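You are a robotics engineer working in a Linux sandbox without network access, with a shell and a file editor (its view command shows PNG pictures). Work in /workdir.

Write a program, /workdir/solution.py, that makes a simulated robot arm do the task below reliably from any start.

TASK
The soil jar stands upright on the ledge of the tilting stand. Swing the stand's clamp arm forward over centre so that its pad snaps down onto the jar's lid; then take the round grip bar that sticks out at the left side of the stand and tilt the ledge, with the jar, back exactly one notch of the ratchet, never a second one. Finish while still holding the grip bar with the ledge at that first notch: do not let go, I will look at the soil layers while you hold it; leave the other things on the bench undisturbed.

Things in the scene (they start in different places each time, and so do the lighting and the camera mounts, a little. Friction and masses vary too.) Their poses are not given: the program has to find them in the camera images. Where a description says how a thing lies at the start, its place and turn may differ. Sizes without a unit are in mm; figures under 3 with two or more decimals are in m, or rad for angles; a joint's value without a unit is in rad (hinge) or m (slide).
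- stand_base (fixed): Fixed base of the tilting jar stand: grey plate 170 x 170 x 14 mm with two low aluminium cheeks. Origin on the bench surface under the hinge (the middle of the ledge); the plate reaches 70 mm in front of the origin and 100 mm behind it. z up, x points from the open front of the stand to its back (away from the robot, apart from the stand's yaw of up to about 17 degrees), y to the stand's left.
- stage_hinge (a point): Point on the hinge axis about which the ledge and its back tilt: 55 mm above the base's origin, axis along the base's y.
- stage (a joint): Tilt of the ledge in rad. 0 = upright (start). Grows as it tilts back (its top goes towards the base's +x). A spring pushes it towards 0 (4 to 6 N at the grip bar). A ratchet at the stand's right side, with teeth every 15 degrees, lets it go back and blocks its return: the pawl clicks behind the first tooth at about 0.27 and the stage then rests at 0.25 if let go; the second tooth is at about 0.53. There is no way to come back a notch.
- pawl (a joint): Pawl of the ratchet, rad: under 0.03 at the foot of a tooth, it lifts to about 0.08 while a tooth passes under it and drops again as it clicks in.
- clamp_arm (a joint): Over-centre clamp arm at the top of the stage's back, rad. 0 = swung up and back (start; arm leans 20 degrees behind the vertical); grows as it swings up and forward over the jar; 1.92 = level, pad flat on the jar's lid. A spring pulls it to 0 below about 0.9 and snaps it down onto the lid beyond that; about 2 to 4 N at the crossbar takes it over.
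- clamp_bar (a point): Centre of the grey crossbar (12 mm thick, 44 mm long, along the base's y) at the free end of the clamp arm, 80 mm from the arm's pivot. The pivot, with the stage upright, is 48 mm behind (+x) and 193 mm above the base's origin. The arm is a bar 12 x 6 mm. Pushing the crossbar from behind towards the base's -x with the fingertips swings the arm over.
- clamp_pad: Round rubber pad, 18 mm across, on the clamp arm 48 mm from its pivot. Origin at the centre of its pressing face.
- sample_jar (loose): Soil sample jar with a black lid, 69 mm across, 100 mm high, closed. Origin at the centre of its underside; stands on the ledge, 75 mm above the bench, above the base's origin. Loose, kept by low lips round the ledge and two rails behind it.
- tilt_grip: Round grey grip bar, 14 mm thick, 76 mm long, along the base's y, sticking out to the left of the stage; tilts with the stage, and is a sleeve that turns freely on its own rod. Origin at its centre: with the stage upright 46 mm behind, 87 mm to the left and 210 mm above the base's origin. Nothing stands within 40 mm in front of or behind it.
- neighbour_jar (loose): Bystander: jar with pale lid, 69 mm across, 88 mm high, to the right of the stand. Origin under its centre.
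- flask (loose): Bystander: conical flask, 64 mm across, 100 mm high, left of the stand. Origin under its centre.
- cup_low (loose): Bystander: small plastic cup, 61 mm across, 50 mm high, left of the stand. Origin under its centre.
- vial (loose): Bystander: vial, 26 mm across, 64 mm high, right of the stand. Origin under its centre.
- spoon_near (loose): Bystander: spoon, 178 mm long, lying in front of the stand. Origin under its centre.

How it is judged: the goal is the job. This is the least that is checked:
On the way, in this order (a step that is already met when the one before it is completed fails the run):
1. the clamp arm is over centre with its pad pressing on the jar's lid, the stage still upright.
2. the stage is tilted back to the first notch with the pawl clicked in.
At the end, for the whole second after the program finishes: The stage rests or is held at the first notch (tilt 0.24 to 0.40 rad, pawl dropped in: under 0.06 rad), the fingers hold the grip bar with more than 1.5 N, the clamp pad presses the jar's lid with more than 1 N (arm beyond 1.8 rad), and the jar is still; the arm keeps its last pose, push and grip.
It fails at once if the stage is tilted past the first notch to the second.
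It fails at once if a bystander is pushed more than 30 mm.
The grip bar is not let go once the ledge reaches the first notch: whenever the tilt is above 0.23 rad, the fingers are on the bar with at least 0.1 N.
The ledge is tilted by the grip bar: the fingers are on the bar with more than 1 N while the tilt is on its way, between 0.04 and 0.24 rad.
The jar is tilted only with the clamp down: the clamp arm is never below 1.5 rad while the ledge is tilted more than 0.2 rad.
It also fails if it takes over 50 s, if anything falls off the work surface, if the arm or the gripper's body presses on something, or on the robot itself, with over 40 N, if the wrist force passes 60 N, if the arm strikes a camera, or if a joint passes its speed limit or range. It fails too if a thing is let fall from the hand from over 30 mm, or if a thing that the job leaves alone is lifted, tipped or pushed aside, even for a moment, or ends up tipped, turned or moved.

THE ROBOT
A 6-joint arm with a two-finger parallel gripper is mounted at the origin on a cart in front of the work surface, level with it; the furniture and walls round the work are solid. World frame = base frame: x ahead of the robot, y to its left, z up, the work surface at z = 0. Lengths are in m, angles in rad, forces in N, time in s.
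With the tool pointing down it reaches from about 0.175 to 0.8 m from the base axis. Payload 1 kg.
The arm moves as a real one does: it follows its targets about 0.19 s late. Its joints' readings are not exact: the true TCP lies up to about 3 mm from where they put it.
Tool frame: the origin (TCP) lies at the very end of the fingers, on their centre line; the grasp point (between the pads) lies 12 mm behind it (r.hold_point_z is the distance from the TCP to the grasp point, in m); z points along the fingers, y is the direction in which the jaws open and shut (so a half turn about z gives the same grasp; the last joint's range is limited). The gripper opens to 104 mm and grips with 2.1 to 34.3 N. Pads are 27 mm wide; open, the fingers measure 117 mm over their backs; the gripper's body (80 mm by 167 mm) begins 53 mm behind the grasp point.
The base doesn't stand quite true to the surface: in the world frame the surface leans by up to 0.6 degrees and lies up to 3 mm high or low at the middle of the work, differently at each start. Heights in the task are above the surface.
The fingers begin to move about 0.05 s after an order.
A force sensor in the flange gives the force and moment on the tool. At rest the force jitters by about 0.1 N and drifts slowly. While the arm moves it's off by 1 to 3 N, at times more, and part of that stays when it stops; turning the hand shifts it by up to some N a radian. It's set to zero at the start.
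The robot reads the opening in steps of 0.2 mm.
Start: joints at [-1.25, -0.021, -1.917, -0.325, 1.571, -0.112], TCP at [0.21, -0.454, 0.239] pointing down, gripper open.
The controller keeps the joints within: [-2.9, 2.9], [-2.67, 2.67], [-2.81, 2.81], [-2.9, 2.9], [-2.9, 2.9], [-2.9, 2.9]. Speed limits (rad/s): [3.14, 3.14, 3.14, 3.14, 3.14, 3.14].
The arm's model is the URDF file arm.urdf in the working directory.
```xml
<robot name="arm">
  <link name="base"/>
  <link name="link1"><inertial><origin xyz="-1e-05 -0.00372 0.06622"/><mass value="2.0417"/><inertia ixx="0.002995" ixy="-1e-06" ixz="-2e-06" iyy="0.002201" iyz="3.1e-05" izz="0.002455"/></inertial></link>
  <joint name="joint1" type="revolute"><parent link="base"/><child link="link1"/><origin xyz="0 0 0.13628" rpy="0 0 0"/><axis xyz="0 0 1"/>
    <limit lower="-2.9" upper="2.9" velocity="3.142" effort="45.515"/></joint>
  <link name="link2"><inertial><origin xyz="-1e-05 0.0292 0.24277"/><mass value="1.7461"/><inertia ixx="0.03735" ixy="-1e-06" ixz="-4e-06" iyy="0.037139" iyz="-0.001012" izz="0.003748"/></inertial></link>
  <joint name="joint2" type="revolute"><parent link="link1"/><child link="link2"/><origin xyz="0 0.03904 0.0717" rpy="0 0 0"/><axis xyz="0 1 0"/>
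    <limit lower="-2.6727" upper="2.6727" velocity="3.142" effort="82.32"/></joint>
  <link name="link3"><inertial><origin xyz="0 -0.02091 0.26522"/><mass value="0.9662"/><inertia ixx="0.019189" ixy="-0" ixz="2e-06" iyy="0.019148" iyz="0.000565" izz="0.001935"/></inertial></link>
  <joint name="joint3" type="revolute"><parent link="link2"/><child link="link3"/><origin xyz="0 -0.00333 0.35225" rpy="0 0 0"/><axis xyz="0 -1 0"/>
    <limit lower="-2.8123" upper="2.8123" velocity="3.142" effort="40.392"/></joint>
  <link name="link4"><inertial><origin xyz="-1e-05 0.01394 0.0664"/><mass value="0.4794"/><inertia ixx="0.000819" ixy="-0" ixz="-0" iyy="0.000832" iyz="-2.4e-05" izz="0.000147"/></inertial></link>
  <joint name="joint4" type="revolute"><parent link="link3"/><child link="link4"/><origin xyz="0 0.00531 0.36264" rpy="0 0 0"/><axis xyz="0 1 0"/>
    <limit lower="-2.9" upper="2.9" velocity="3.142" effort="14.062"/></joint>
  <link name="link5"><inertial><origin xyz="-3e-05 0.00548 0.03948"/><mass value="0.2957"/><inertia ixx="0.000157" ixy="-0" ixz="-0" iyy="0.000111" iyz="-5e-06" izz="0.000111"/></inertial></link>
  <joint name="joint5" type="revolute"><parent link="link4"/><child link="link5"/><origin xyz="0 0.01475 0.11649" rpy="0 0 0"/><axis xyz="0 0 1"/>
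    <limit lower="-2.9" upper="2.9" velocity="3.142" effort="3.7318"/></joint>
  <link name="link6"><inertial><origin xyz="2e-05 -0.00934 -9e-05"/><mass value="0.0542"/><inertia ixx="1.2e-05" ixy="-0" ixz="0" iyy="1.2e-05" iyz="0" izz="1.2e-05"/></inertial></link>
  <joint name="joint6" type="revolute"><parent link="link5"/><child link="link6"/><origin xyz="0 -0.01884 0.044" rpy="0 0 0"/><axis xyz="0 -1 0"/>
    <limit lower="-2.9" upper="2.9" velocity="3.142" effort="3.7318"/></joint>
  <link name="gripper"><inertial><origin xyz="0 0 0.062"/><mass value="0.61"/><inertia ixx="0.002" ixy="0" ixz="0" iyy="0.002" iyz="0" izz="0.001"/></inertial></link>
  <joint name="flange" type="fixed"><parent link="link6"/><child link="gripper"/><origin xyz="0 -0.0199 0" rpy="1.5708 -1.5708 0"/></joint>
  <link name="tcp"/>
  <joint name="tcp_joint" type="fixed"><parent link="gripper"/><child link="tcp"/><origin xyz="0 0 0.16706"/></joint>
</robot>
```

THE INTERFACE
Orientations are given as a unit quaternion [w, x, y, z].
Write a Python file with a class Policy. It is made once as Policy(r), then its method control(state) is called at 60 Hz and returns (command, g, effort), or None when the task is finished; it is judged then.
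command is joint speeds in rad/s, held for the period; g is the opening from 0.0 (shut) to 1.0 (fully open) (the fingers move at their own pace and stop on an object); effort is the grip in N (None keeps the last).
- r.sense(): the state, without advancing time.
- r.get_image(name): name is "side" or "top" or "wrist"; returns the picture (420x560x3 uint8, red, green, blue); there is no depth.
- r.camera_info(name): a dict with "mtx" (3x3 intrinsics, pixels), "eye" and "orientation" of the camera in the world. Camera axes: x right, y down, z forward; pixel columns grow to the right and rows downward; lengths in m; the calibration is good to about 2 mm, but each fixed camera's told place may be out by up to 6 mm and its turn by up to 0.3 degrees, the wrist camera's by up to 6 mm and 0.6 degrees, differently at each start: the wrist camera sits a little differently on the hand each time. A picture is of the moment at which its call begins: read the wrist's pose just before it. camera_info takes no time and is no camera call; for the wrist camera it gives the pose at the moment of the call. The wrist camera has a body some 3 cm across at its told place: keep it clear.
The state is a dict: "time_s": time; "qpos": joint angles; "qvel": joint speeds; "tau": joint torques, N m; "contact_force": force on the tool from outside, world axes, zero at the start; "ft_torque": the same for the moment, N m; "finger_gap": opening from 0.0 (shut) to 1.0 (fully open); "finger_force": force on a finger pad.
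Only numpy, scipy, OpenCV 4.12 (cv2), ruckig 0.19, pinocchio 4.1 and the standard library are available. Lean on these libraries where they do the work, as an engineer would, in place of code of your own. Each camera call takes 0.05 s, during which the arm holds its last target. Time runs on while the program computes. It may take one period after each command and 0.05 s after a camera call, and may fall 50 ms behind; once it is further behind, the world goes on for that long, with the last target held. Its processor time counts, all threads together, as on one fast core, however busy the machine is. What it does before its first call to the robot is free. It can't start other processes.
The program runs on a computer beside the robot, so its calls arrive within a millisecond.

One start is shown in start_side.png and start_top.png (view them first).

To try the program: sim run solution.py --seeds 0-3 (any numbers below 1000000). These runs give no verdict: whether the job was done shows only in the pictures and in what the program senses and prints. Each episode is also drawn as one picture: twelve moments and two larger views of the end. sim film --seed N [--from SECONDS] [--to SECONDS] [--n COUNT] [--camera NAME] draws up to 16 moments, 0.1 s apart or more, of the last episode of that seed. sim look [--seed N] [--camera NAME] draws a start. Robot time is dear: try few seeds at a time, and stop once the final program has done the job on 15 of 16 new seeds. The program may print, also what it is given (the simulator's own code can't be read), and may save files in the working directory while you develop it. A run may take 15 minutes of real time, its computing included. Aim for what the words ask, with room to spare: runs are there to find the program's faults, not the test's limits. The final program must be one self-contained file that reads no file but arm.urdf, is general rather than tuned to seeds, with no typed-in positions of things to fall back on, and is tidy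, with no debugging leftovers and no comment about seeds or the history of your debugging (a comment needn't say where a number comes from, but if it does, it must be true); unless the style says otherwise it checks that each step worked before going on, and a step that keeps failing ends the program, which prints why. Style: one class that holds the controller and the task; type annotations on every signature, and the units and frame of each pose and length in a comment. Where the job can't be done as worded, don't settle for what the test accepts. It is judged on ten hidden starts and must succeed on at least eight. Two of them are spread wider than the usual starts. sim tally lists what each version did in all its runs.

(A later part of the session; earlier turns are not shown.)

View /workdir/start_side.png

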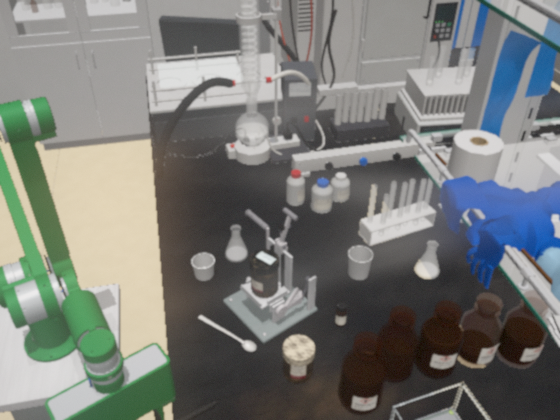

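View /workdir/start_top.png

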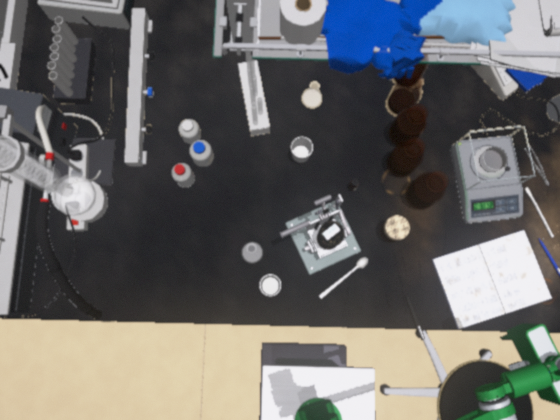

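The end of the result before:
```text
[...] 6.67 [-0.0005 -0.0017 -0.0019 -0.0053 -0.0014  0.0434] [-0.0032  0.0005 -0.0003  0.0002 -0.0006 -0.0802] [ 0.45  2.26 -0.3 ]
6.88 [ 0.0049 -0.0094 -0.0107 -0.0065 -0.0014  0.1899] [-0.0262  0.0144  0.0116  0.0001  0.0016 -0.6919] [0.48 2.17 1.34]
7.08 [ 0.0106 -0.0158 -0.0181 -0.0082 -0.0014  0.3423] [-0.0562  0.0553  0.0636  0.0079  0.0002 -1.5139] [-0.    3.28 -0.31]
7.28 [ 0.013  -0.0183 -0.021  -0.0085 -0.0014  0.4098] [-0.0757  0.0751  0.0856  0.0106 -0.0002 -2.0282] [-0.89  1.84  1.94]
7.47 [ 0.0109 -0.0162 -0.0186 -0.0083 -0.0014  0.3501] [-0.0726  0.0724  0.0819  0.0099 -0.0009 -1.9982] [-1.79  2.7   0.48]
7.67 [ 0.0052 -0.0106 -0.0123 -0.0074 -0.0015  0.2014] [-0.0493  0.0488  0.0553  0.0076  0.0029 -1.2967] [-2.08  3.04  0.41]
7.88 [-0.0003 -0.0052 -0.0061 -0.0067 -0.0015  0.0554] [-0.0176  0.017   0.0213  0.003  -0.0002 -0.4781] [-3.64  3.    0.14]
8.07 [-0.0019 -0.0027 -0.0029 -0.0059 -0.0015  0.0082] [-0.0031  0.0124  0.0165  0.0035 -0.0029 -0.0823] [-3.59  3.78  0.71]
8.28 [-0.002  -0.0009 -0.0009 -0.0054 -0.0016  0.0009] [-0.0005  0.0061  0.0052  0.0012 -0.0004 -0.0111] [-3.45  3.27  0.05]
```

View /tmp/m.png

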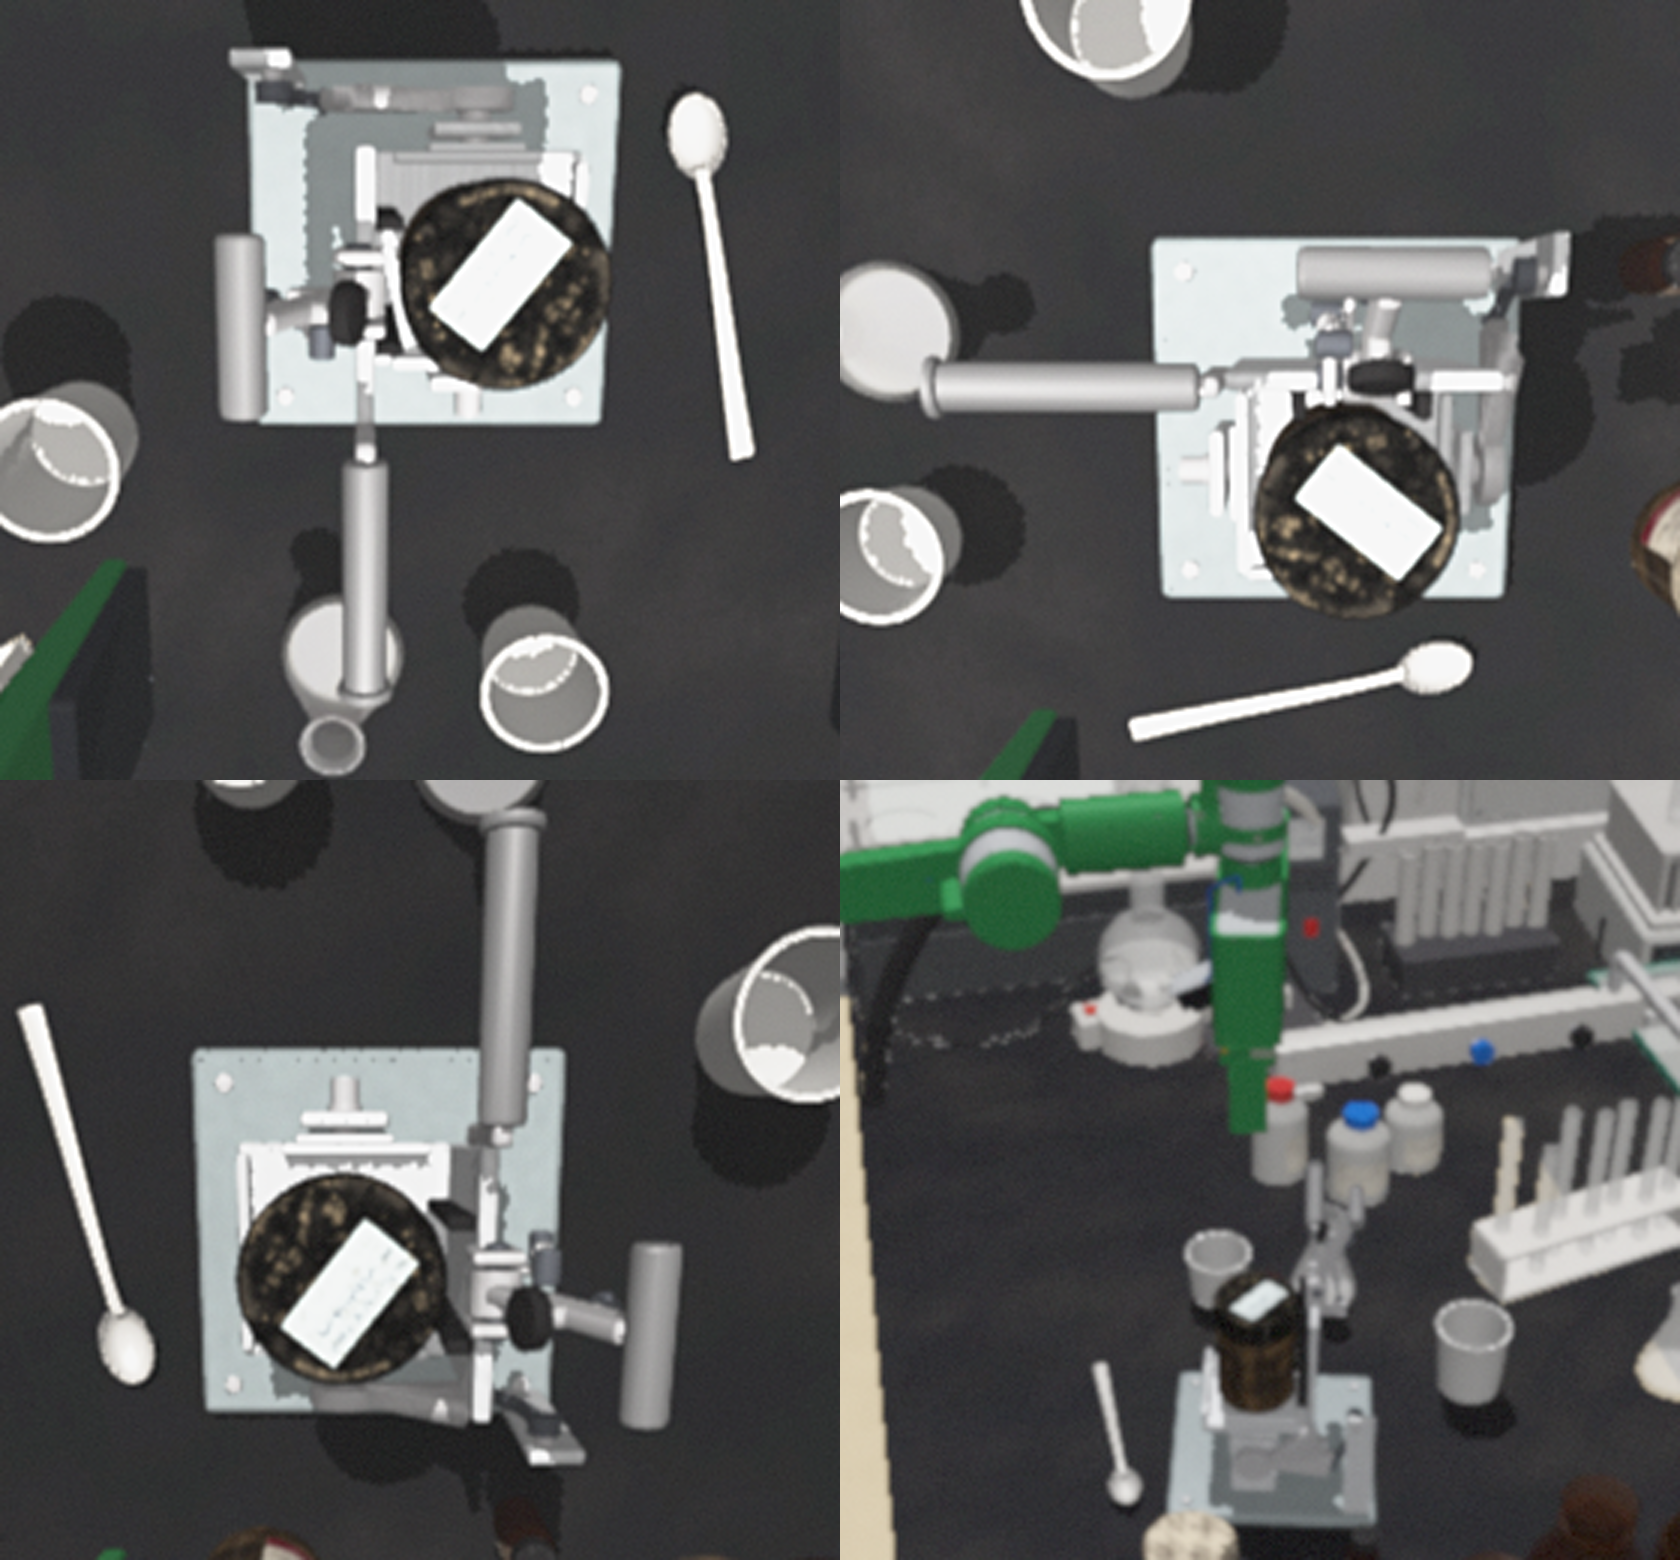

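```bash
cd /workdir; cat > solution.py <<'E'
"""Clamp the soil jar on the tilting stand, tilt it back one notch and keep holding it.

Units: m, rad, N, s. World frame: the robot's base. Stand frame: origin on the bench under
the hinge, x to the stand's back, y to its left, z up. Poses are pinocchio SE3.
"""
from collections.abc import Callable, Iterator
from typing import Any

import cv2
import numpy as np
import pinocchio as pin
import ruckig
from scipy.ndimage import map_coordinates
from scipy.optimize import least_squares
from scipy.spatial.transform import Rotation

Motion = Iterator[np.ndarray]  # joint speeds, rad/s, one set for each control period
View = tuple[np.ndarray, np.ndarray, pin.SE3]  # log brightness, intrinsics (px), camera in world

# The robot.
PERIOD = 1 / 60  # s
JOINT_RANGE = np.array([2.9, 2.67, 2.81, 2.9, 2.9, 2.9]) - 0.05  # rad, either way
JOINT_SPEED = np.array([1.1, 1.0, 1.0, 1.5, 1.5, 2.0])  # rad/s
FULL_GAP = 0.104  # m
PAD_WIDTH = 0.027  # m, along the tool's x

# The stand: m, stand frame, stage upright.
PLATE_X, PLATE_HALF_Y, PLATE_TOP = (-0.070, 0.100), 0.085, 0.014
HINGE = np.array([0.0, 0.0, 0.055])
GRIP_CENTRE, GRIP_RADIUS, GRIP_LENGTH = np.array([0.046, 0.087, 0.210]), 0.007, 0.076
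CLAMP_PIVOT, CLAMP_LENGTH, CLAMP_WIDTH = np.array([0.048, 0.0, 0.193]), 0.080, 0.012
CROSSBAR_RADIUS, CROSSBAR_LENGTH = 0.006, 0.044
CLAMP_LEAN = np.radians(20)  # rad behind the vertical at clamp angle 0
CLAMP_DOWN = 1.92  # rad, clamp angle with the pad on the lid
NOTCH_REST = 0.25  # rad, tilt at which the pawl bears on the first tooth

# The plan.
TRAVEL_HEIGHT = 0.38  # m, world z of the TCP while it travels and looks
PUSH_GAP = 0.025  # m, opening with which the fingers straddle the clamp arm
PUSH_DEPTH = 0.012  # m, fingertips below the crossbar's axis
PUSH_ANGLES = (1.20, 1.30, 1.40)  # rad, clamp angle pushed to on each attempt
APPROACH_GAP = 0.050  # m, opening with which the fingers go down round the grip bar
GRIP_DEPTH = 0.016  # m, fingertips below the grip bar's axis
GRIP_EFFORT = 15.0  # N
TILT_PEAKS = (0.335, 0.375)  # rad, tilt gone to on each attempt; the second tooth is at 0.53
HOLD_MARGIN = 0.04  # rad, final tilt beyond the pawl's rest
FORCE_LIMIT = 25.0  # N, change in wrist force that stops a move near the stand
UP = np.array([0.0, 0.0, 1.0])


class Policy:
    """The controller and the task: a generator that gives joint speeds period by period."""

    def __init__(self, r: Any) -> None:
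        self.robot = r
        self.model = pin.buildModelFromUrdf("arm.urdf")
        self.data = self.model.createData()
        self.tcp_frame = self.model.getFrameId("tcp")
        self.state: dict[str, Any] = {}
        self.target = np.zeros(6)  # rad, joint angles ordered so far
        self.gap = FULL_GAP  # m, opening ordered
        self.force_zero = np.zeros(3)  # N, world axes
        self.stand = pin.SE3.Identity()  # stand in world
        self.mount = pin.SE3.Identity()  # true wrist camera in the frame of the told one
        self.task = self.run()

    def control(self, state: dict[str, Any]) -> tuple[np.ndarray, float, float] | None:
        self.state = state
        try:
            speeds = next(self.task)
        except StopIteration:
            return None
        except RuntimeError as reason:
            print(f"Gave up at {state['time_s']:.1f} s: {reason}")
            return None
        return speeds, self.gap / FULL_GAP, GRIP_EFFORT

    # ---------------------------------------------------------------- task

    def run(self) -> Motion:
        self.target = np.array(self.state["qpos"])
        yield from self.locate_stand()
        yield from self.close_clamp()
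        yield from self.take_grip_bar()
        yield from self.tilt_one_notch()

    def locate_stand(self) -> Motion:
        """Find the stand from above, then measure it from three sides with the wrist camera."""
        self.stand, score = self.search(self.look("top"), np.array([0.5, 0.0]), 0.35, 0.0, 0.8)
        print("top", self.stand.translation, score)
        if score < 0.35:
            raise RuntimeError(f"no stand in the top picture (match {score:.2f})")
        yield from self.rise()
        for _ in range(2):
            views = []
            for turn in (np.pi / 2, -np.pi / 2, 0.0):
                yield from self.go_to_viewpoint(turn)
                views.append(self.look("wrist"))
            support = self.fit_stand(views)
            print("fit", self.stand.translation, pin.rpy.matrixToRpy(self.stand.rotation), support)
            if support > 0.4:
                return
        raise RuntimeError(f"the wrist pictures do not fit the stand ({support:.0%} of its edges)")

    def close_clamp(self) -> Motion:
        """Push the crossbar over centre, a finger on each side of the arm, and see it is down."""
        for last_angle in PUSH_ANGLES:
            self.gap = PUSH_GAP
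            start = self.push_pose(0.0, clearance=0.012)
            yield from self.move_joints(self.raised(start, 0.04))
            yield from self.settle_free()
            yield from self.move_straight(start, 0.08)
            yield from self.move_straight(self.push_pose(0.0), 0.05)
            yield from self.follow(self.push_pose, 0.0, last_angle, 0.7)
            yield from self.wait(0.5)
            self.gap = APPROACH_GAP
            yield from self.rise()
            self.gap = FULL_GAP
            yield from self.go_to_viewpoint(np.pi / 2)
            angle = self.clamp_angle(self.look("wrist"))
            print("clamp", angle)
            if angle > 1.5:
                return
        raise RuntimeError(f"the clamp will not go down (seen at {angle:.2f} rad)")

    def take_grip_bar(self) -> Motion:
        """Grasp the bar from above, with the jaws in front of and behind it."""
        grasp = self.grip_pose(0.0)
        for _ in range(2):
            self.gap = APPROACH_GAP
            yield from self.wait(0.3)
            yield from self.move_straight(self.raised(grasp, 0.05), 0.2, guarded=False)
            yield from self.settle_free()
            yield from self.move_straight(grasp, 0.08)
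            yield from self.settle_free()
            self.gap = 0.0
            yield from self.wait(1.0)
            print("grip", self.state["finger_gap"] * FULL_GAP, self.state["finger_force"], self.force())
            if self.holding_bar():
                return
        raise RuntimeError("the fingers do not close on the grip bar")

    def tilt_one_notch(self) -> Motion:
        """Tilt past the first tooth, ease back until the pawl takes the load, and hold there."""
        tilt = 0.0
        for peak in TILT_PEAKS:
            yield from self.tilt(tilt, peak, 0.15)
            yield from self.wait(0.5)
            print("peak", self.stage_tilt(), self.spring_load(), self.force())
            tilt = peak
            for tilt_next in np.arange(0.29, 0.22, -0.01):
                yield from self.tilt(tilt, tilt_next, 0.08)
                tilt = tilt_next
                yield from self.wait(0.4)
                print("back", tilt, self.stage_tilt(), self.spring_load(), self.force())
                if self.spring_load() < -2:
                    break
            yield from self.tilt(tilt, tilt + HOLD_MARGIN, 0.08)
            yield from self.wait(1.0)
            print("end", self.stage_tilt(), self.spring_load(), self.force())
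            return

    def tilt(self, start: float, end: float, speed: float) -> Motion:
        """Carry the bar round the hinge from one tilt to another (rad, rad/s)."""
        for speeds in self.follow(self.grip_pose, start, end, speed):
            if not self.holding_bar():
                raise RuntimeError("the grip bar slipped from the fingers")
            yield speeds

    # ---------------------------------------------------------------- geometry of the task

    @staticmethod
    def crossbar_centre(angle: float) -> np.ndarray:
        """Centre of the crossbar (m, stand frame) at a clamp angle (rad)."""
        return CLAMP_PIVOT + pin.rpy.rotate("y", CLAMP_LEAN - angle) @ UP * CLAMP_LENGTH

    def hand_pose(self, point: np.ndarray, turn: float) -> pin.SE3:
        """TCP in world: pointing down at `point` (m, stand frame), its x `turn` rad from the stand's."""
        return self.stand * pin.SE3(pin.rpy.rpyToMatrix(np.pi, 0.0, turn), point)

    def push_pose(self, angle: float, clearance: float = 0.0) -> pin.SE3:
        """TCP in world with the fingers' edges `clearance` m behind the crossbar at a clamp angle."""
        behind = CROSSBAR_RADIUS + PAD_WIDTH / 2 + clearance
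        return self.hand_pose(self.crossbar_centre(angle) + [behind, 0.0, -PUSH_DEPTH], 0.0)

    def grip_pose(self, tilt: float) -> pin.SE3:
        """TCP in world holding the bar at a tilt (rad). The sleeve turns, so the hand stays upright."""
        bar = HINGE + pin.rpy.rotate("y", tilt) @ (GRIP_CENTRE - HINGE)
        return self.hand_pose(bar - GRIP_DEPTH * UP, np.pi / 2)

    @staticmethod
    def raised(pose: pin.SE3, height: float) -> pin.SE3:
        """A pose in world, moved up by `height` m."""
        return pin.SE3(pose.rotation, pose.translation + height * UP)

    # ---------------------------------------------------------------- touch

    def force(self) -> np.ndarray:
        """Force on the tool (N, world axes) since it last rested free of contact."""
        return np.asarray(self.state["contact_force"]) - self.force_zero

    def holding_bar(self) -> bool:
        width_error = self.state["finger_gap"] * FULL_GAP - 2 * GRIP_RADIUS  # m
        return abs(width_error) < 0.004 and self.state["finger_force"] > 3.0

    def held_bar(self) -> np.ndarray:
        """The held bar's axis relative to the hinge (m, stand axes), from the joint readings."""
        tcp = self.stand.actInv(self.tcp_pose(self.state["qpos"]).translation)
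        return (tcp + GRIP_DEPTH * UP - HINGE) * [1, 0, 1]

    def stage_tilt(self) -> float:
        """Tilt of the stage (rad) while the bar is held."""
        now, upright = self.held_bar(), GRIP_CENTRE - HINGE
        return float(np.arctan2(now[0], now[2]) - np.arctan2(upright[0], upright[2]))

    def spring_load(self) -> float:
        """Force (N) with which the held bar pulls the hand back towards upright."""
        tangent = np.cross([0.0, 1.0, 0.0], self.held_bar())
        return float(-self.force() @ self.stand.rotation @ tangent / np.linalg.norm(tangent))

    # ---------------------------------------------------------------- motion

    def tcp_pose(self, joints: np.ndarray) -> pin.SE3:
        """TCP in world for joint angles (rad)."""
        pin.framesForwardKinematics(self.model, self.data, np.asarray(joints))
        return self.data.oMf[self.tcp_frame].copy()

    def solve_joints(self, pose: pin.SE3) -> np.ndarray:
        """Joint angles (rad) near the present ones that put the TCP at a pose in world."""
        joints = self.target.copy()
        for _ in range(100):
            now = self.tcp_pose(joints)
            error = np.r_[pose.translation - now.translation, pin.log3(pose.rotation @ now.rotation.T)]
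            if np.linalg.norm(error) < 1e-6 and np.all(np.abs(joints) < JOINT_RANGE):
                return joints
            jacobian = pin.computeFrameJacobian(
                self.model, self.data, joints, self.tcp_frame, pin.LOCAL_WORLD_ALIGNED)
            step = np.linalg.lstsq(jacobian, error, rcond=1e-3)[0]
            joints += step / max(1.0, np.abs(step).max() / 0.2)
            joints[5] = (joints[5] + np.pi) % (2 * np.pi) - np.pi
        raise RuntimeError(f"cannot reach {pose.translation.round(3)}")

    @staticmethod
    def profile(start: np.ndarray, end: np.ndarray, speed: np.ndarray) -> Iterator[np.ndarray]:
        """Positions, one for each period, of a jerk-limited straight move from rest to rest."""
        request, trajectory = ruckig.InputParameter(len(start)), ruckig.Trajectory(len(start))
        request.current_position, request.target_position = list(start), list(end)
        request.max_velocity = list(speed)
        request.max_acceleration = list(3 * speed)
        request.max_jerk = list(20 * speed)
        request.synchronization = ruckig.Synchronization.Phase
        ruckig.Ruckig(len(start)).calculate(request, trajectory)
        for time in np.arange(PERIOD, trajectory.duration + PERIOD, PERIOD):
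            yield np.array(trajectory.at_time(min(time, trajectory.duration))[0])

    def advance(self, joints: np.ndarray) -> np.ndarray:
        """Joint speeds (rad/s) that bring the target to `joints` (rad) in one period."""
        speeds = np.clip((joints - self.target) / PERIOD, -1.2 * JOINT_SPEED, 1.2 * JOINT_SPEED)
        self.target = self.target + speeds * PERIOD
        return speeds

    def move_joints(self, pose: pin.SE3) -> Motion:
        """Move through free space to a TCP pose in world."""
        for joints in self.profile(self.target, self.solve_joints(pose), JOINT_SPEED):
            yield self.advance(joints)

    def follow(self, path: Callable[[float], pin.SE3], start: float, end: float, speed: float,
               guarded: bool = True) -> Motion:
        """Lead the TCP along `path` (poses in world) while its argument runs from start to end."""
        for (along,) in self.profile(np.array([start]), np.array([end]), np.array([speed])):
            if guarded and np.linalg.norm(self.force()) > FORCE_LIMIT:
                raise RuntimeError(f"the hand met an unexpected force of {self.force().round(1)} N")
            yield self.advance(self.solve_joints(path(along)))

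    def move_straight(self, pose: pin.SE3, speed: float, guarded: bool = True) -> Motion:
        """Move the TCP along a line (m/s) to a pose in world of nearly the same orientation."""
        start = self.tcp_pose(self.target)
        length = max(np.linalg.norm(pose.translation - start.translation), 0.01)  # m
        yield from self.follow(lambda share: pin.SE3.Interpolate(start, pose, share),
                               0.0, 1.0, speed / length, guarded)

    def rise(self) -> Motion:
        """Lift the hand straight up to the travel height."""
        pose = self.tcp_pose(self.target)
        top = self.raised(pose, TRAVEL_HEIGHT - pose.translation[2])
        yield from self.move_straight(top, 0.25, guarded=False)

    def go_to_viewpoint(self, turn: float) -> Motion:
        """Hover over the stand, the hand turned by `turn` rad, with the stand clear of the fingers."""
        point = np.array([0.02 - 0.03 * np.cos(turn), -0.03 * np.sin(turn), TRAVEL_HEIGHT])  # stand frame
        yield from self.move_joints(self.hand_pose(point, turn))
        yield from self.settle_free()

    def wait(self, duration: float) -> Motion:
        """Keep the target for `duration` s."""
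        for _ in range(round(duration / PERIOD)):
            yield np.zeros(6)

    def settle_free(self) -> Motion:
        """Come to rest free of contact, then take up the servo's offset and zero the force."""
        yield from self.wait(0.6)
        self.target = np.array(self.state["qpos"])
        self.force_zero = np.array(self.state["contact_force"])

    # ---------------------------------------------------------------- vision

    def look(self, camera: str) -> View:
        info = self.robot.camera_info(camera)
        grey = cv2.cvtColor(self.robot.get_image(camera), cv2.COLOR_RGB2GRAY)
        rotation = Rotation.from_quat(info["orientation"], scalar_first=True).as_matrix()
        pose = pin.SE3(rotation, np.asarray(info["eye"], float))
        return np.log(grey.astype(np.float32) + 40), np.asarray(info["mtx"]), pose

    @staticmethod
    def project(points: np.ndarray, intrinsics: np.ndarray, camera: pin.SE3) -> np.ndarray:
        """Pixels (column, row) of points (m) given in the same frame as the camera's pose."""
        rays = (points - camera.translation) @ camera.rotation @ intrinsics.T
        return rays[..., :2] / rays[..., 2:]

    @staticmethod
    def plate_outline() -> np.ndarray:
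        """Rows of a point (m) on the plate's rim and the outward direction there, stand frame."""
        rows = []
        for along in np.arange(-0.078, 0.079, 0.004):
            for side, x in zip((-1, 1), PLATE_X):
                rows.append([x, along, PLATE_TOP, side, 0, 0])
                rows.append([np.mean(PLATE_X) + along, side * PLATE_HALF_Y, PLATE_TOP, 0, side, 0])
        return np.array(rows)

    @staticmethod
    def bar_outline(centre: np.ndarray, radius: float, length: float, eye: np.ndarray,
                    ends: bool) -> np.ndarray:
        """Rows as in plate_outline for a round bar along y, seen from `eye` (m, stand frame)."""
        axis = np.array([0.0, 1.0, 0.0])
        facing = (eye - centre) * [1, 0, 1]
        facing /= np.linalg.norm(facing)
        across = np.cross(axis, facing)
        rows = []
        for side in (-1, 1):
            for along in np.arange(0.004 - length / 2, length / 2 - 0.003, 0.002):
                rows.append(np.r_[centre + along * axis + side * radius * across, side * across])
            if ends:
                end = centre + side * length / 2 * axis
                rim = facing * np.sign(side * (end[1] - eye[1]))  # the half of the rim that shows
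                for angle in np.linspace(-0.6, 0.6, 7):
                    point = end + radius * (np.cos(angle) * rim + np.sin(angle) * across)
                    rows.append(np.r_[point, side * axis])
        return np.array(rows)

    def stand_outlines(self, eye: np.ndarray) -> list[np.ndarray]:
        """Outlines of the plate, the grip bar and the raised crossbar from `eye` (m, stand frame)."""
        return [self.plate_outline(),
                self.bar_outline(GRIP_CENTRE, GRIP_RADIUS, GRIP_LENGTH, eye, False),
                self.bar_outline(self.crossbar_centre(0.0), CROSSBAR_RADIUS, CROSSBAR_LENGTH, eye, True)]

    def search(self, view: View, centre: np.ndarray, reach: float, yaw: float,
               yaw_reach: float) -> tuple[pin.SE3, float]:
        """Best stand pose in world within `reach` m of `centre` (world x, y) and `yaw_reach` rad of
        `yaw`, and its match (0 to 1): each outline is correlated with the picture's edges,
        rectified at that outline's height."""
        image, intrinsics, camera = view
        cell, half = 0.003, 48  # m, and the template's half size in cells
        count = round(reach / cell) + half
        steps = np.arange(-count, count + 1) * cell
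        x, y = np.meshgrid(centre[0] + steps, centre[1] + steps)
        layers = []
        for outline, weight in zip(self.stand_outlines(100 * UP), (0.6, 0.25, 0.15)):
            plane = np.dstack([x, y, np.full_like(x, np.median(outline[:, 2]))])
            pixels = self.project(plane, intrinsics, camera).astype(np.float32)
            flat = cv2.remap(image, pixels, None, cv2.INTER_LINEAR, borderMode=cv2.BORDER_REPLICATE)
            slopes = np.array(np.gradient(cv2.GaussianBlur(flat, (0, 0), 0.8)))[::-1]
            layers.append((outline, weight / len(outline), slopes / (np.hypot(*slopes) + 0.06)))
        best_pose, best_score = pin.SE3.Identity(), -np.inf
        for angle in yaw + np.arange(-yaw_reach, yaw_reach + 1e-6, 0.04):
            rotation = pin.rpy.rotate("z", angle)
            score = 0.0
            for outline, weight, slopes in layers:
                cells = np.rint(outline[:, :3] @ rotation.T / cell).astype(int) + half
                for slope, outward in zip(slopes, rotation @ outline[:, 3:].T):
                    template = np.zeros((2 * half + 1, 2 * half + 1), np.float32)
                    np.add.at(template, (cells[:, 1], cells[:, 0]), -weight * outward)
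                    score = score + cv2.matchTemplate(slope, template, cv2.TM_CCORR)
            _, peak, _, (column, row) = cv2.minMaxLoc(score)
            if peak > best_score:
                at = row + half, column + half
                best_pose, best_score = pin.SE3(rotation, np.array([x[at], y[at], 0.0])), peak
        return best_pose, best_score

    def edge_profiles(self, view: View, camera: pin.SE3, outline: np.ndarray,
                      reach: float) -> tuple[np.ndarray, np.ndarray, np.ndarray, np.ndarray]:
        """For an outline seen from `camera` (stand frame): its pixels, their outward normals, offsets
        along these up to `reach` px, and the fall in log brightness per px at each offset."""
        image, intrinsics, _ = view
        points, outward = outline[:, :3], outline[:, 3:]
        pixels = self.project(points, intrinsics, camera)
        normals = self.project(points + 0.001 * outward, intrinsics, camera) - pixels
        normals /= np.linalg.norm(normals, axis=1, keepdims=True)
        offsets = np.arange(-reach - 1, reach + 1.01, 0.25)
        places = pixels[:, None] + offsets[:, None] * normals[:, None]
        values = map_coordinates(image, [places[..., 1], places[..., 0]], order=1, mode="nearest")
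        return pixels, normals, offsets[4:-4], (values[:, :-8] - values[:, 8:]) / 2

    def fit_stand(self, views: list[View]) -> float:
        """Fit the stand's pose and the wrist camera's mounting error to edges in wrist pictures.
        Returns the share of edge points that agree, for the part of the stand with the fewest."""
        yaw = pin.rpy.matrixToRpy(self.stand.rotation)[2]
        guesses = [self.search(view, self.stand.translation[:2], 0.05, yaw, 0.12)[0] for view in views]
        cameras = [guess.actInv(view[2]) for guess, view in zip(guesses, views)]  # stand frame
        # Unknowns: shift (m) and rotation vector (rad) of the stand from the last guess, then of the camera.
        spread = np.array([0.05, 0.05, 0.002, 0.006, 0.006, 0.2] + [0.0035] * 3 + [0.006] * 3)

        def poses(unknowns: np.ndarray) -> tuple[pin.SE3, pin.SE3]:
            stand, mount = (pin.SE3(pin.exp3(part[3:]), part[:3]) for part in unknowns.reshape(2, 6))
            return guesses[-1] * stand, mount

        def misses(unknowns: np.ndarray, edges: list[tuple]) -> np.ndarray:
            stand, mount = poses(unknowns)
            return np.concatenate([
                np.sum((self.project(points, view[1], stand.actInv(view[2] * mount)) - seen) * normals, axis=1)
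                for view, points, seen, normals in edges])  # px

        def costs(unknowns: np.ndarray, edges: list[tuple]) -> np.ndarray:
            miss = misses(unknowns, edges)
            softened = np.sign(miss) * np.sqrt(np.log1p((miss / 0.7) ** 2))  # Cauchy loss
            return np.r_[0.3 * softened, unknowns / spread]

        unknowns = np.zeros(12)
        for reach in (7.0, 4.0, 2.5):
            edges, parts, totals = [], [], np.zeros(3)
            for view, camera in zip(views, cameras):
                for part, outline in enumerate(self.stand_outlines(camera.translation)):
                    pixels, normals, offsets, falls = self.edge_profiles(view, camera, outline, reach)
                    offset = offsets[falls.argmax(axis=1)]
                    found = (falls.max(axis=1) > 0.06) & (np.abs(offset) < reach)
                    seen = pixels + offset[:, None] * normals
                    edges.append((view, outline[found, :3], seen[found], normals[found]))
                    parts += [part] * found.sum()
                    totals[part] += len(outline)
            unknowns = least_squares(costs, unknowns, x_scale=spread, args=(edges,), max_nfev=30).x
            self.stand, self.mount = poses(unknowns)
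            cameras = [self.stand.actInv(view[2] * self.mount) for view in views]
        agreeing = np.bincount(parts, np.abs(misses(unknowns, edges)) < 1.5, minlength=3)
        self.dbg = edges, misses(unknowns, edges), agreeing / totals, unknowns
        return float(np.min(agreeing / totals))

    def clamp_angle(self, view: View) -> float:
        """Clamp angle (rad) at which the crossbar's outline best matches a wrist picture."""
        camera = self.stand.actInv(view[2] * self.mount)
        angles = np.arange(0.0, CLAMP_DOWN + 0.1, 0.02)
        scores = []
        for angle in angles:
            outline = self.bar_outline(self.crossbar_centre(angle), CROSSBAR_RADIUS, CROSSBAR_LENGTH,
                                       camera.translation, True)
            falls = self.edge_profiles(view, camera, outline, 1.5)[3]
            scores.append(np.minimum(np.abs(falls).max(axis=1), 0.15).mean())
        self.dbg_scores = np.array(scores) / 0.15
        return float(angles[np.argmax(scores)])
E
cat > dev/offline.py <<'E'
import sys,pickle,glob,time,numpy as np,cv2,pinocchio as pin
sys.path.insert(0,'.');import solution as S
np.set_printoptions(precision=4,suppress=True,linewidth=200)
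class R:
    def camera_info(s,n):return s.shot[1]
    def get_image(s,n):return s.shot[2]
rows=[]
for f in sorted(glob.glob('data/v*.pkl')):
    d=pickle.load(open(f,'rb'));r=R();p=S.Policy(r)
    def view(sh): r.shot=sh;return p.look(sh[0])
    t=time.process_time()
    p.stand,sc=p.search(view(d['shots'][0]),np.array([.5,0]),.35,0,.8);print(f,p.stand.translation,sc,time.process_time()-t)
    W=[s for s in d['shots'] if s[0]=='wrist'];V=[view(s) for s in W]
    for s,v in zip(W,V): print('  camTCP',p.tcp_pose(s[3]).actInv(v[2]).translation)
    s0=p.stand
    for sub in ([0,2],[0,1],[1,2],[0,1,2]):
        p.stand=s0;t=time.process_time();sup=p.fit_stand([V[i] for i in sub])
        print(sub,p.stand.translation,pin.rpy.matrixToRpy(p.stand.rotation),'bar',p.stand.act(p.crossbar_centre(0)),'grip',p.stand.act(S.GRIP_CENTRE),p.dbg[2],p.dbg[3][6:],np.median(np.abs(p.dbg[1])).round(2),round(time.process_time()-t,2))
    print([p.clamp_angle(v) for v in V])
    row=[]
    for s,v in zip(W,V):
        im=cv2.resize(s[2],None,fx=2,fy=2,interpolation=cv2.INTER_CUBIC);cam=p.stand.actInv(v[2]*p.mount)
        for o in p.stand_outlines(cam.translation):
            for u in p.project(o[:,:3],v[1],cam): cv2.circle(im,tuple(np.rint(u*2+.5).astype(int).tolist()),1,(255,0,0),-1)
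        row.append(im[0:640,260:860])
    rows.append(np.hstack(row))
cv2.imwrite('/tmp/m.png',np.vstack(rows[:2])[...,::-1])
E
python3 dev/offline.py
```

View /tmp/m.png

```text
data/v0.517_0.047.pkl [0.518 0.045 0.   ] 0.6387582421302795 0.26375648500000004
  camTCP [ 0.0666 -0.0199 -0.1456]
  camTCP [ 0.0667 -0.0199 -0.1456]
  camTCP [ 0.0666 -0.0199 -0.1456]
[0, 2] [ 0.5202  0.0385 -0.0006] [0.0022 0.0075 0.2001] bar [0.5962 0.0533 0.267 ] grip [0.5496 0.1327 0.2093] [0.875  0.7    0.9231] [ 0.0036 -0.0014 -0.0021  0.002   0.0023  0.0001] 0.25 0.13
[0, 1] [ 0.5202  0.0384 -0.0006] [0.0024 0.0072 0.2009] bar [0.5961 0.0532 0.267 ] grip [0.5495 0.1326 0.2092] [0.8281 0.8    0.7212] [ 0.0039 -0.0014 -0.0024  0.0021  0.0017 -0.0001] 0.25 0.13
[1, 2] [ 0.5202  0.0384 -0.0006] [0.003  0.005  0.1991] bar [0.5956 0.0528 0.2672] grip [0.5493 0.1324 0.2095] [0.7562 0.8286 0.6923] [ 0.0023 -0.0007 -0.0019  0.0034  0.0048  0.0009] 0.25 0.13
[0, 1, 2] [ 0.5202  0.0385 -0.0006] [0.0024 0.0079 0.2005] bar [0.5962 0.0533 0.2669] grip [0.5496 0.1327 0.2092] [0.8208 0.781  0.7821] [ 0.0036 -0.0016 -0.0024  0.0016  0.0023  0.0001] 0.25 0.3
[0.0, 0.0, 0.0]
data/v0.547_0.065.pkl [0.548 0.066 0.   ] 0.6485759019851685 0.2544572300000003
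  camTCP [ 0.0666 -0.0199 -0.1456]
  camTCP [ 0.0666 -0.0199 -0.1456]
  camTCP [ 0.0666 -0.0199 -0.1456]
[0, 2] [0.5412 0.0668 0.0004] [ 0.0057 -0.0018  0.232 ] bar [0.6144 0.0825 0.2687] grip [0.5659 0.1608 0.211 ] [0.8281 0.7214 0.7596] [-0.0028 -0.0029  0.0005  0.0016  0.0069  0.0019] 0.25 0.12
[0, 1] [0.541  0.0669 0.0003] [ 0.003  -0.006   0.2323] bar [0.613  0.0831 0.2689] grip [0.5646 0.1613 0.2108] [0.8406 0.8571 0.3462] [-0.0005 -0.0015  0.0004  0.0037  0.003   0.0007] 0.22 0.14
[1, 2] [0.5413 0.067  0.0004] [ 0.0025 -0.      0.2314] bar [0.6148 0.0837 0.2686] grip [0.5662 0.1617 0.2107] [0.8562 0.8071 0.4808] [-0.0016 -0.0048  0.0002 -0.0018  0.0049  0.0012] 0.22 0.13
[0, 1, 2] [0.5412 0.0669 0.0004] [ 0.006  -0.0022  0.2318] bar [0.6144 0.0825 0.2687] grip [0.5658 0.1608 0.211 ] [0.8417 0.7762 0.5321] [-0.0029 -0.0032  0.0005  0.0011  0.0074  0.002 ] 0.24 0.31
[0.0, 0.72, 0.0]
data/v0.577_0.023.pkl [0.578 0.024 0.   ] 0.7197318077087402 0.2602249699999999
  camTCP [ 0.0666 -0.0199 -0.1456]
  camTCP [ 0.0666 -0.0199 -0.1456]
  camTCP [ 0.0666 -0.0199 -0.1456]
[0, 2] [ 0.5727  0.0224 -0.0011] [ 0.0076 -0.0008 -0.2614] bar [0.6447 0.001  0.2671] grip [0.639  0.0931 0.2096] [0.8406 0.7143 0.7885] [-0.001  -0.0037 -0.0044 -0.0014 -0.0036 -0.0011] 0.25 0.15
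[0, 1] [ 0.5723  0.0221 -0.001 ] [ 0.0043  0.0016 -0.2567] bar [0.6453 0.0018 0.267 ] grip [0.6389 0.0936 0.2093] [0.8344 0.7786 0.7212] [-0.0017 -0.0019 -0.0037  0.0026 -0.0014 -0.0004] 0.27 0.13
[1, 2] [ 0.5726  0.0226 -0.001 ] [ 0.0097 -0.0003 -0.2607] bar [0.6447 0.0007 0.2672] grip [0.6389 0.0928 0.2098] [0.8531 0.8    0.5769] [-0.0008 -0.0026 -0.0039  0.0012 -0.0039 -0.0012] 0.28 0.17
[0, 1, 2] [ 0.5726  0.0225 -0.0011] [ 0.0082  0.     -0.2606] bar [0.6448 0.0009 0.267 ] grip [0.639  0.093  0.2096] [0.8417 0.7619 0.6026] [-0.001  -0.0032 -0.0044 -0.0004 -0.0034 -0.0011] 0.25 0.43
[0.0, 0.0, 0.0]
```

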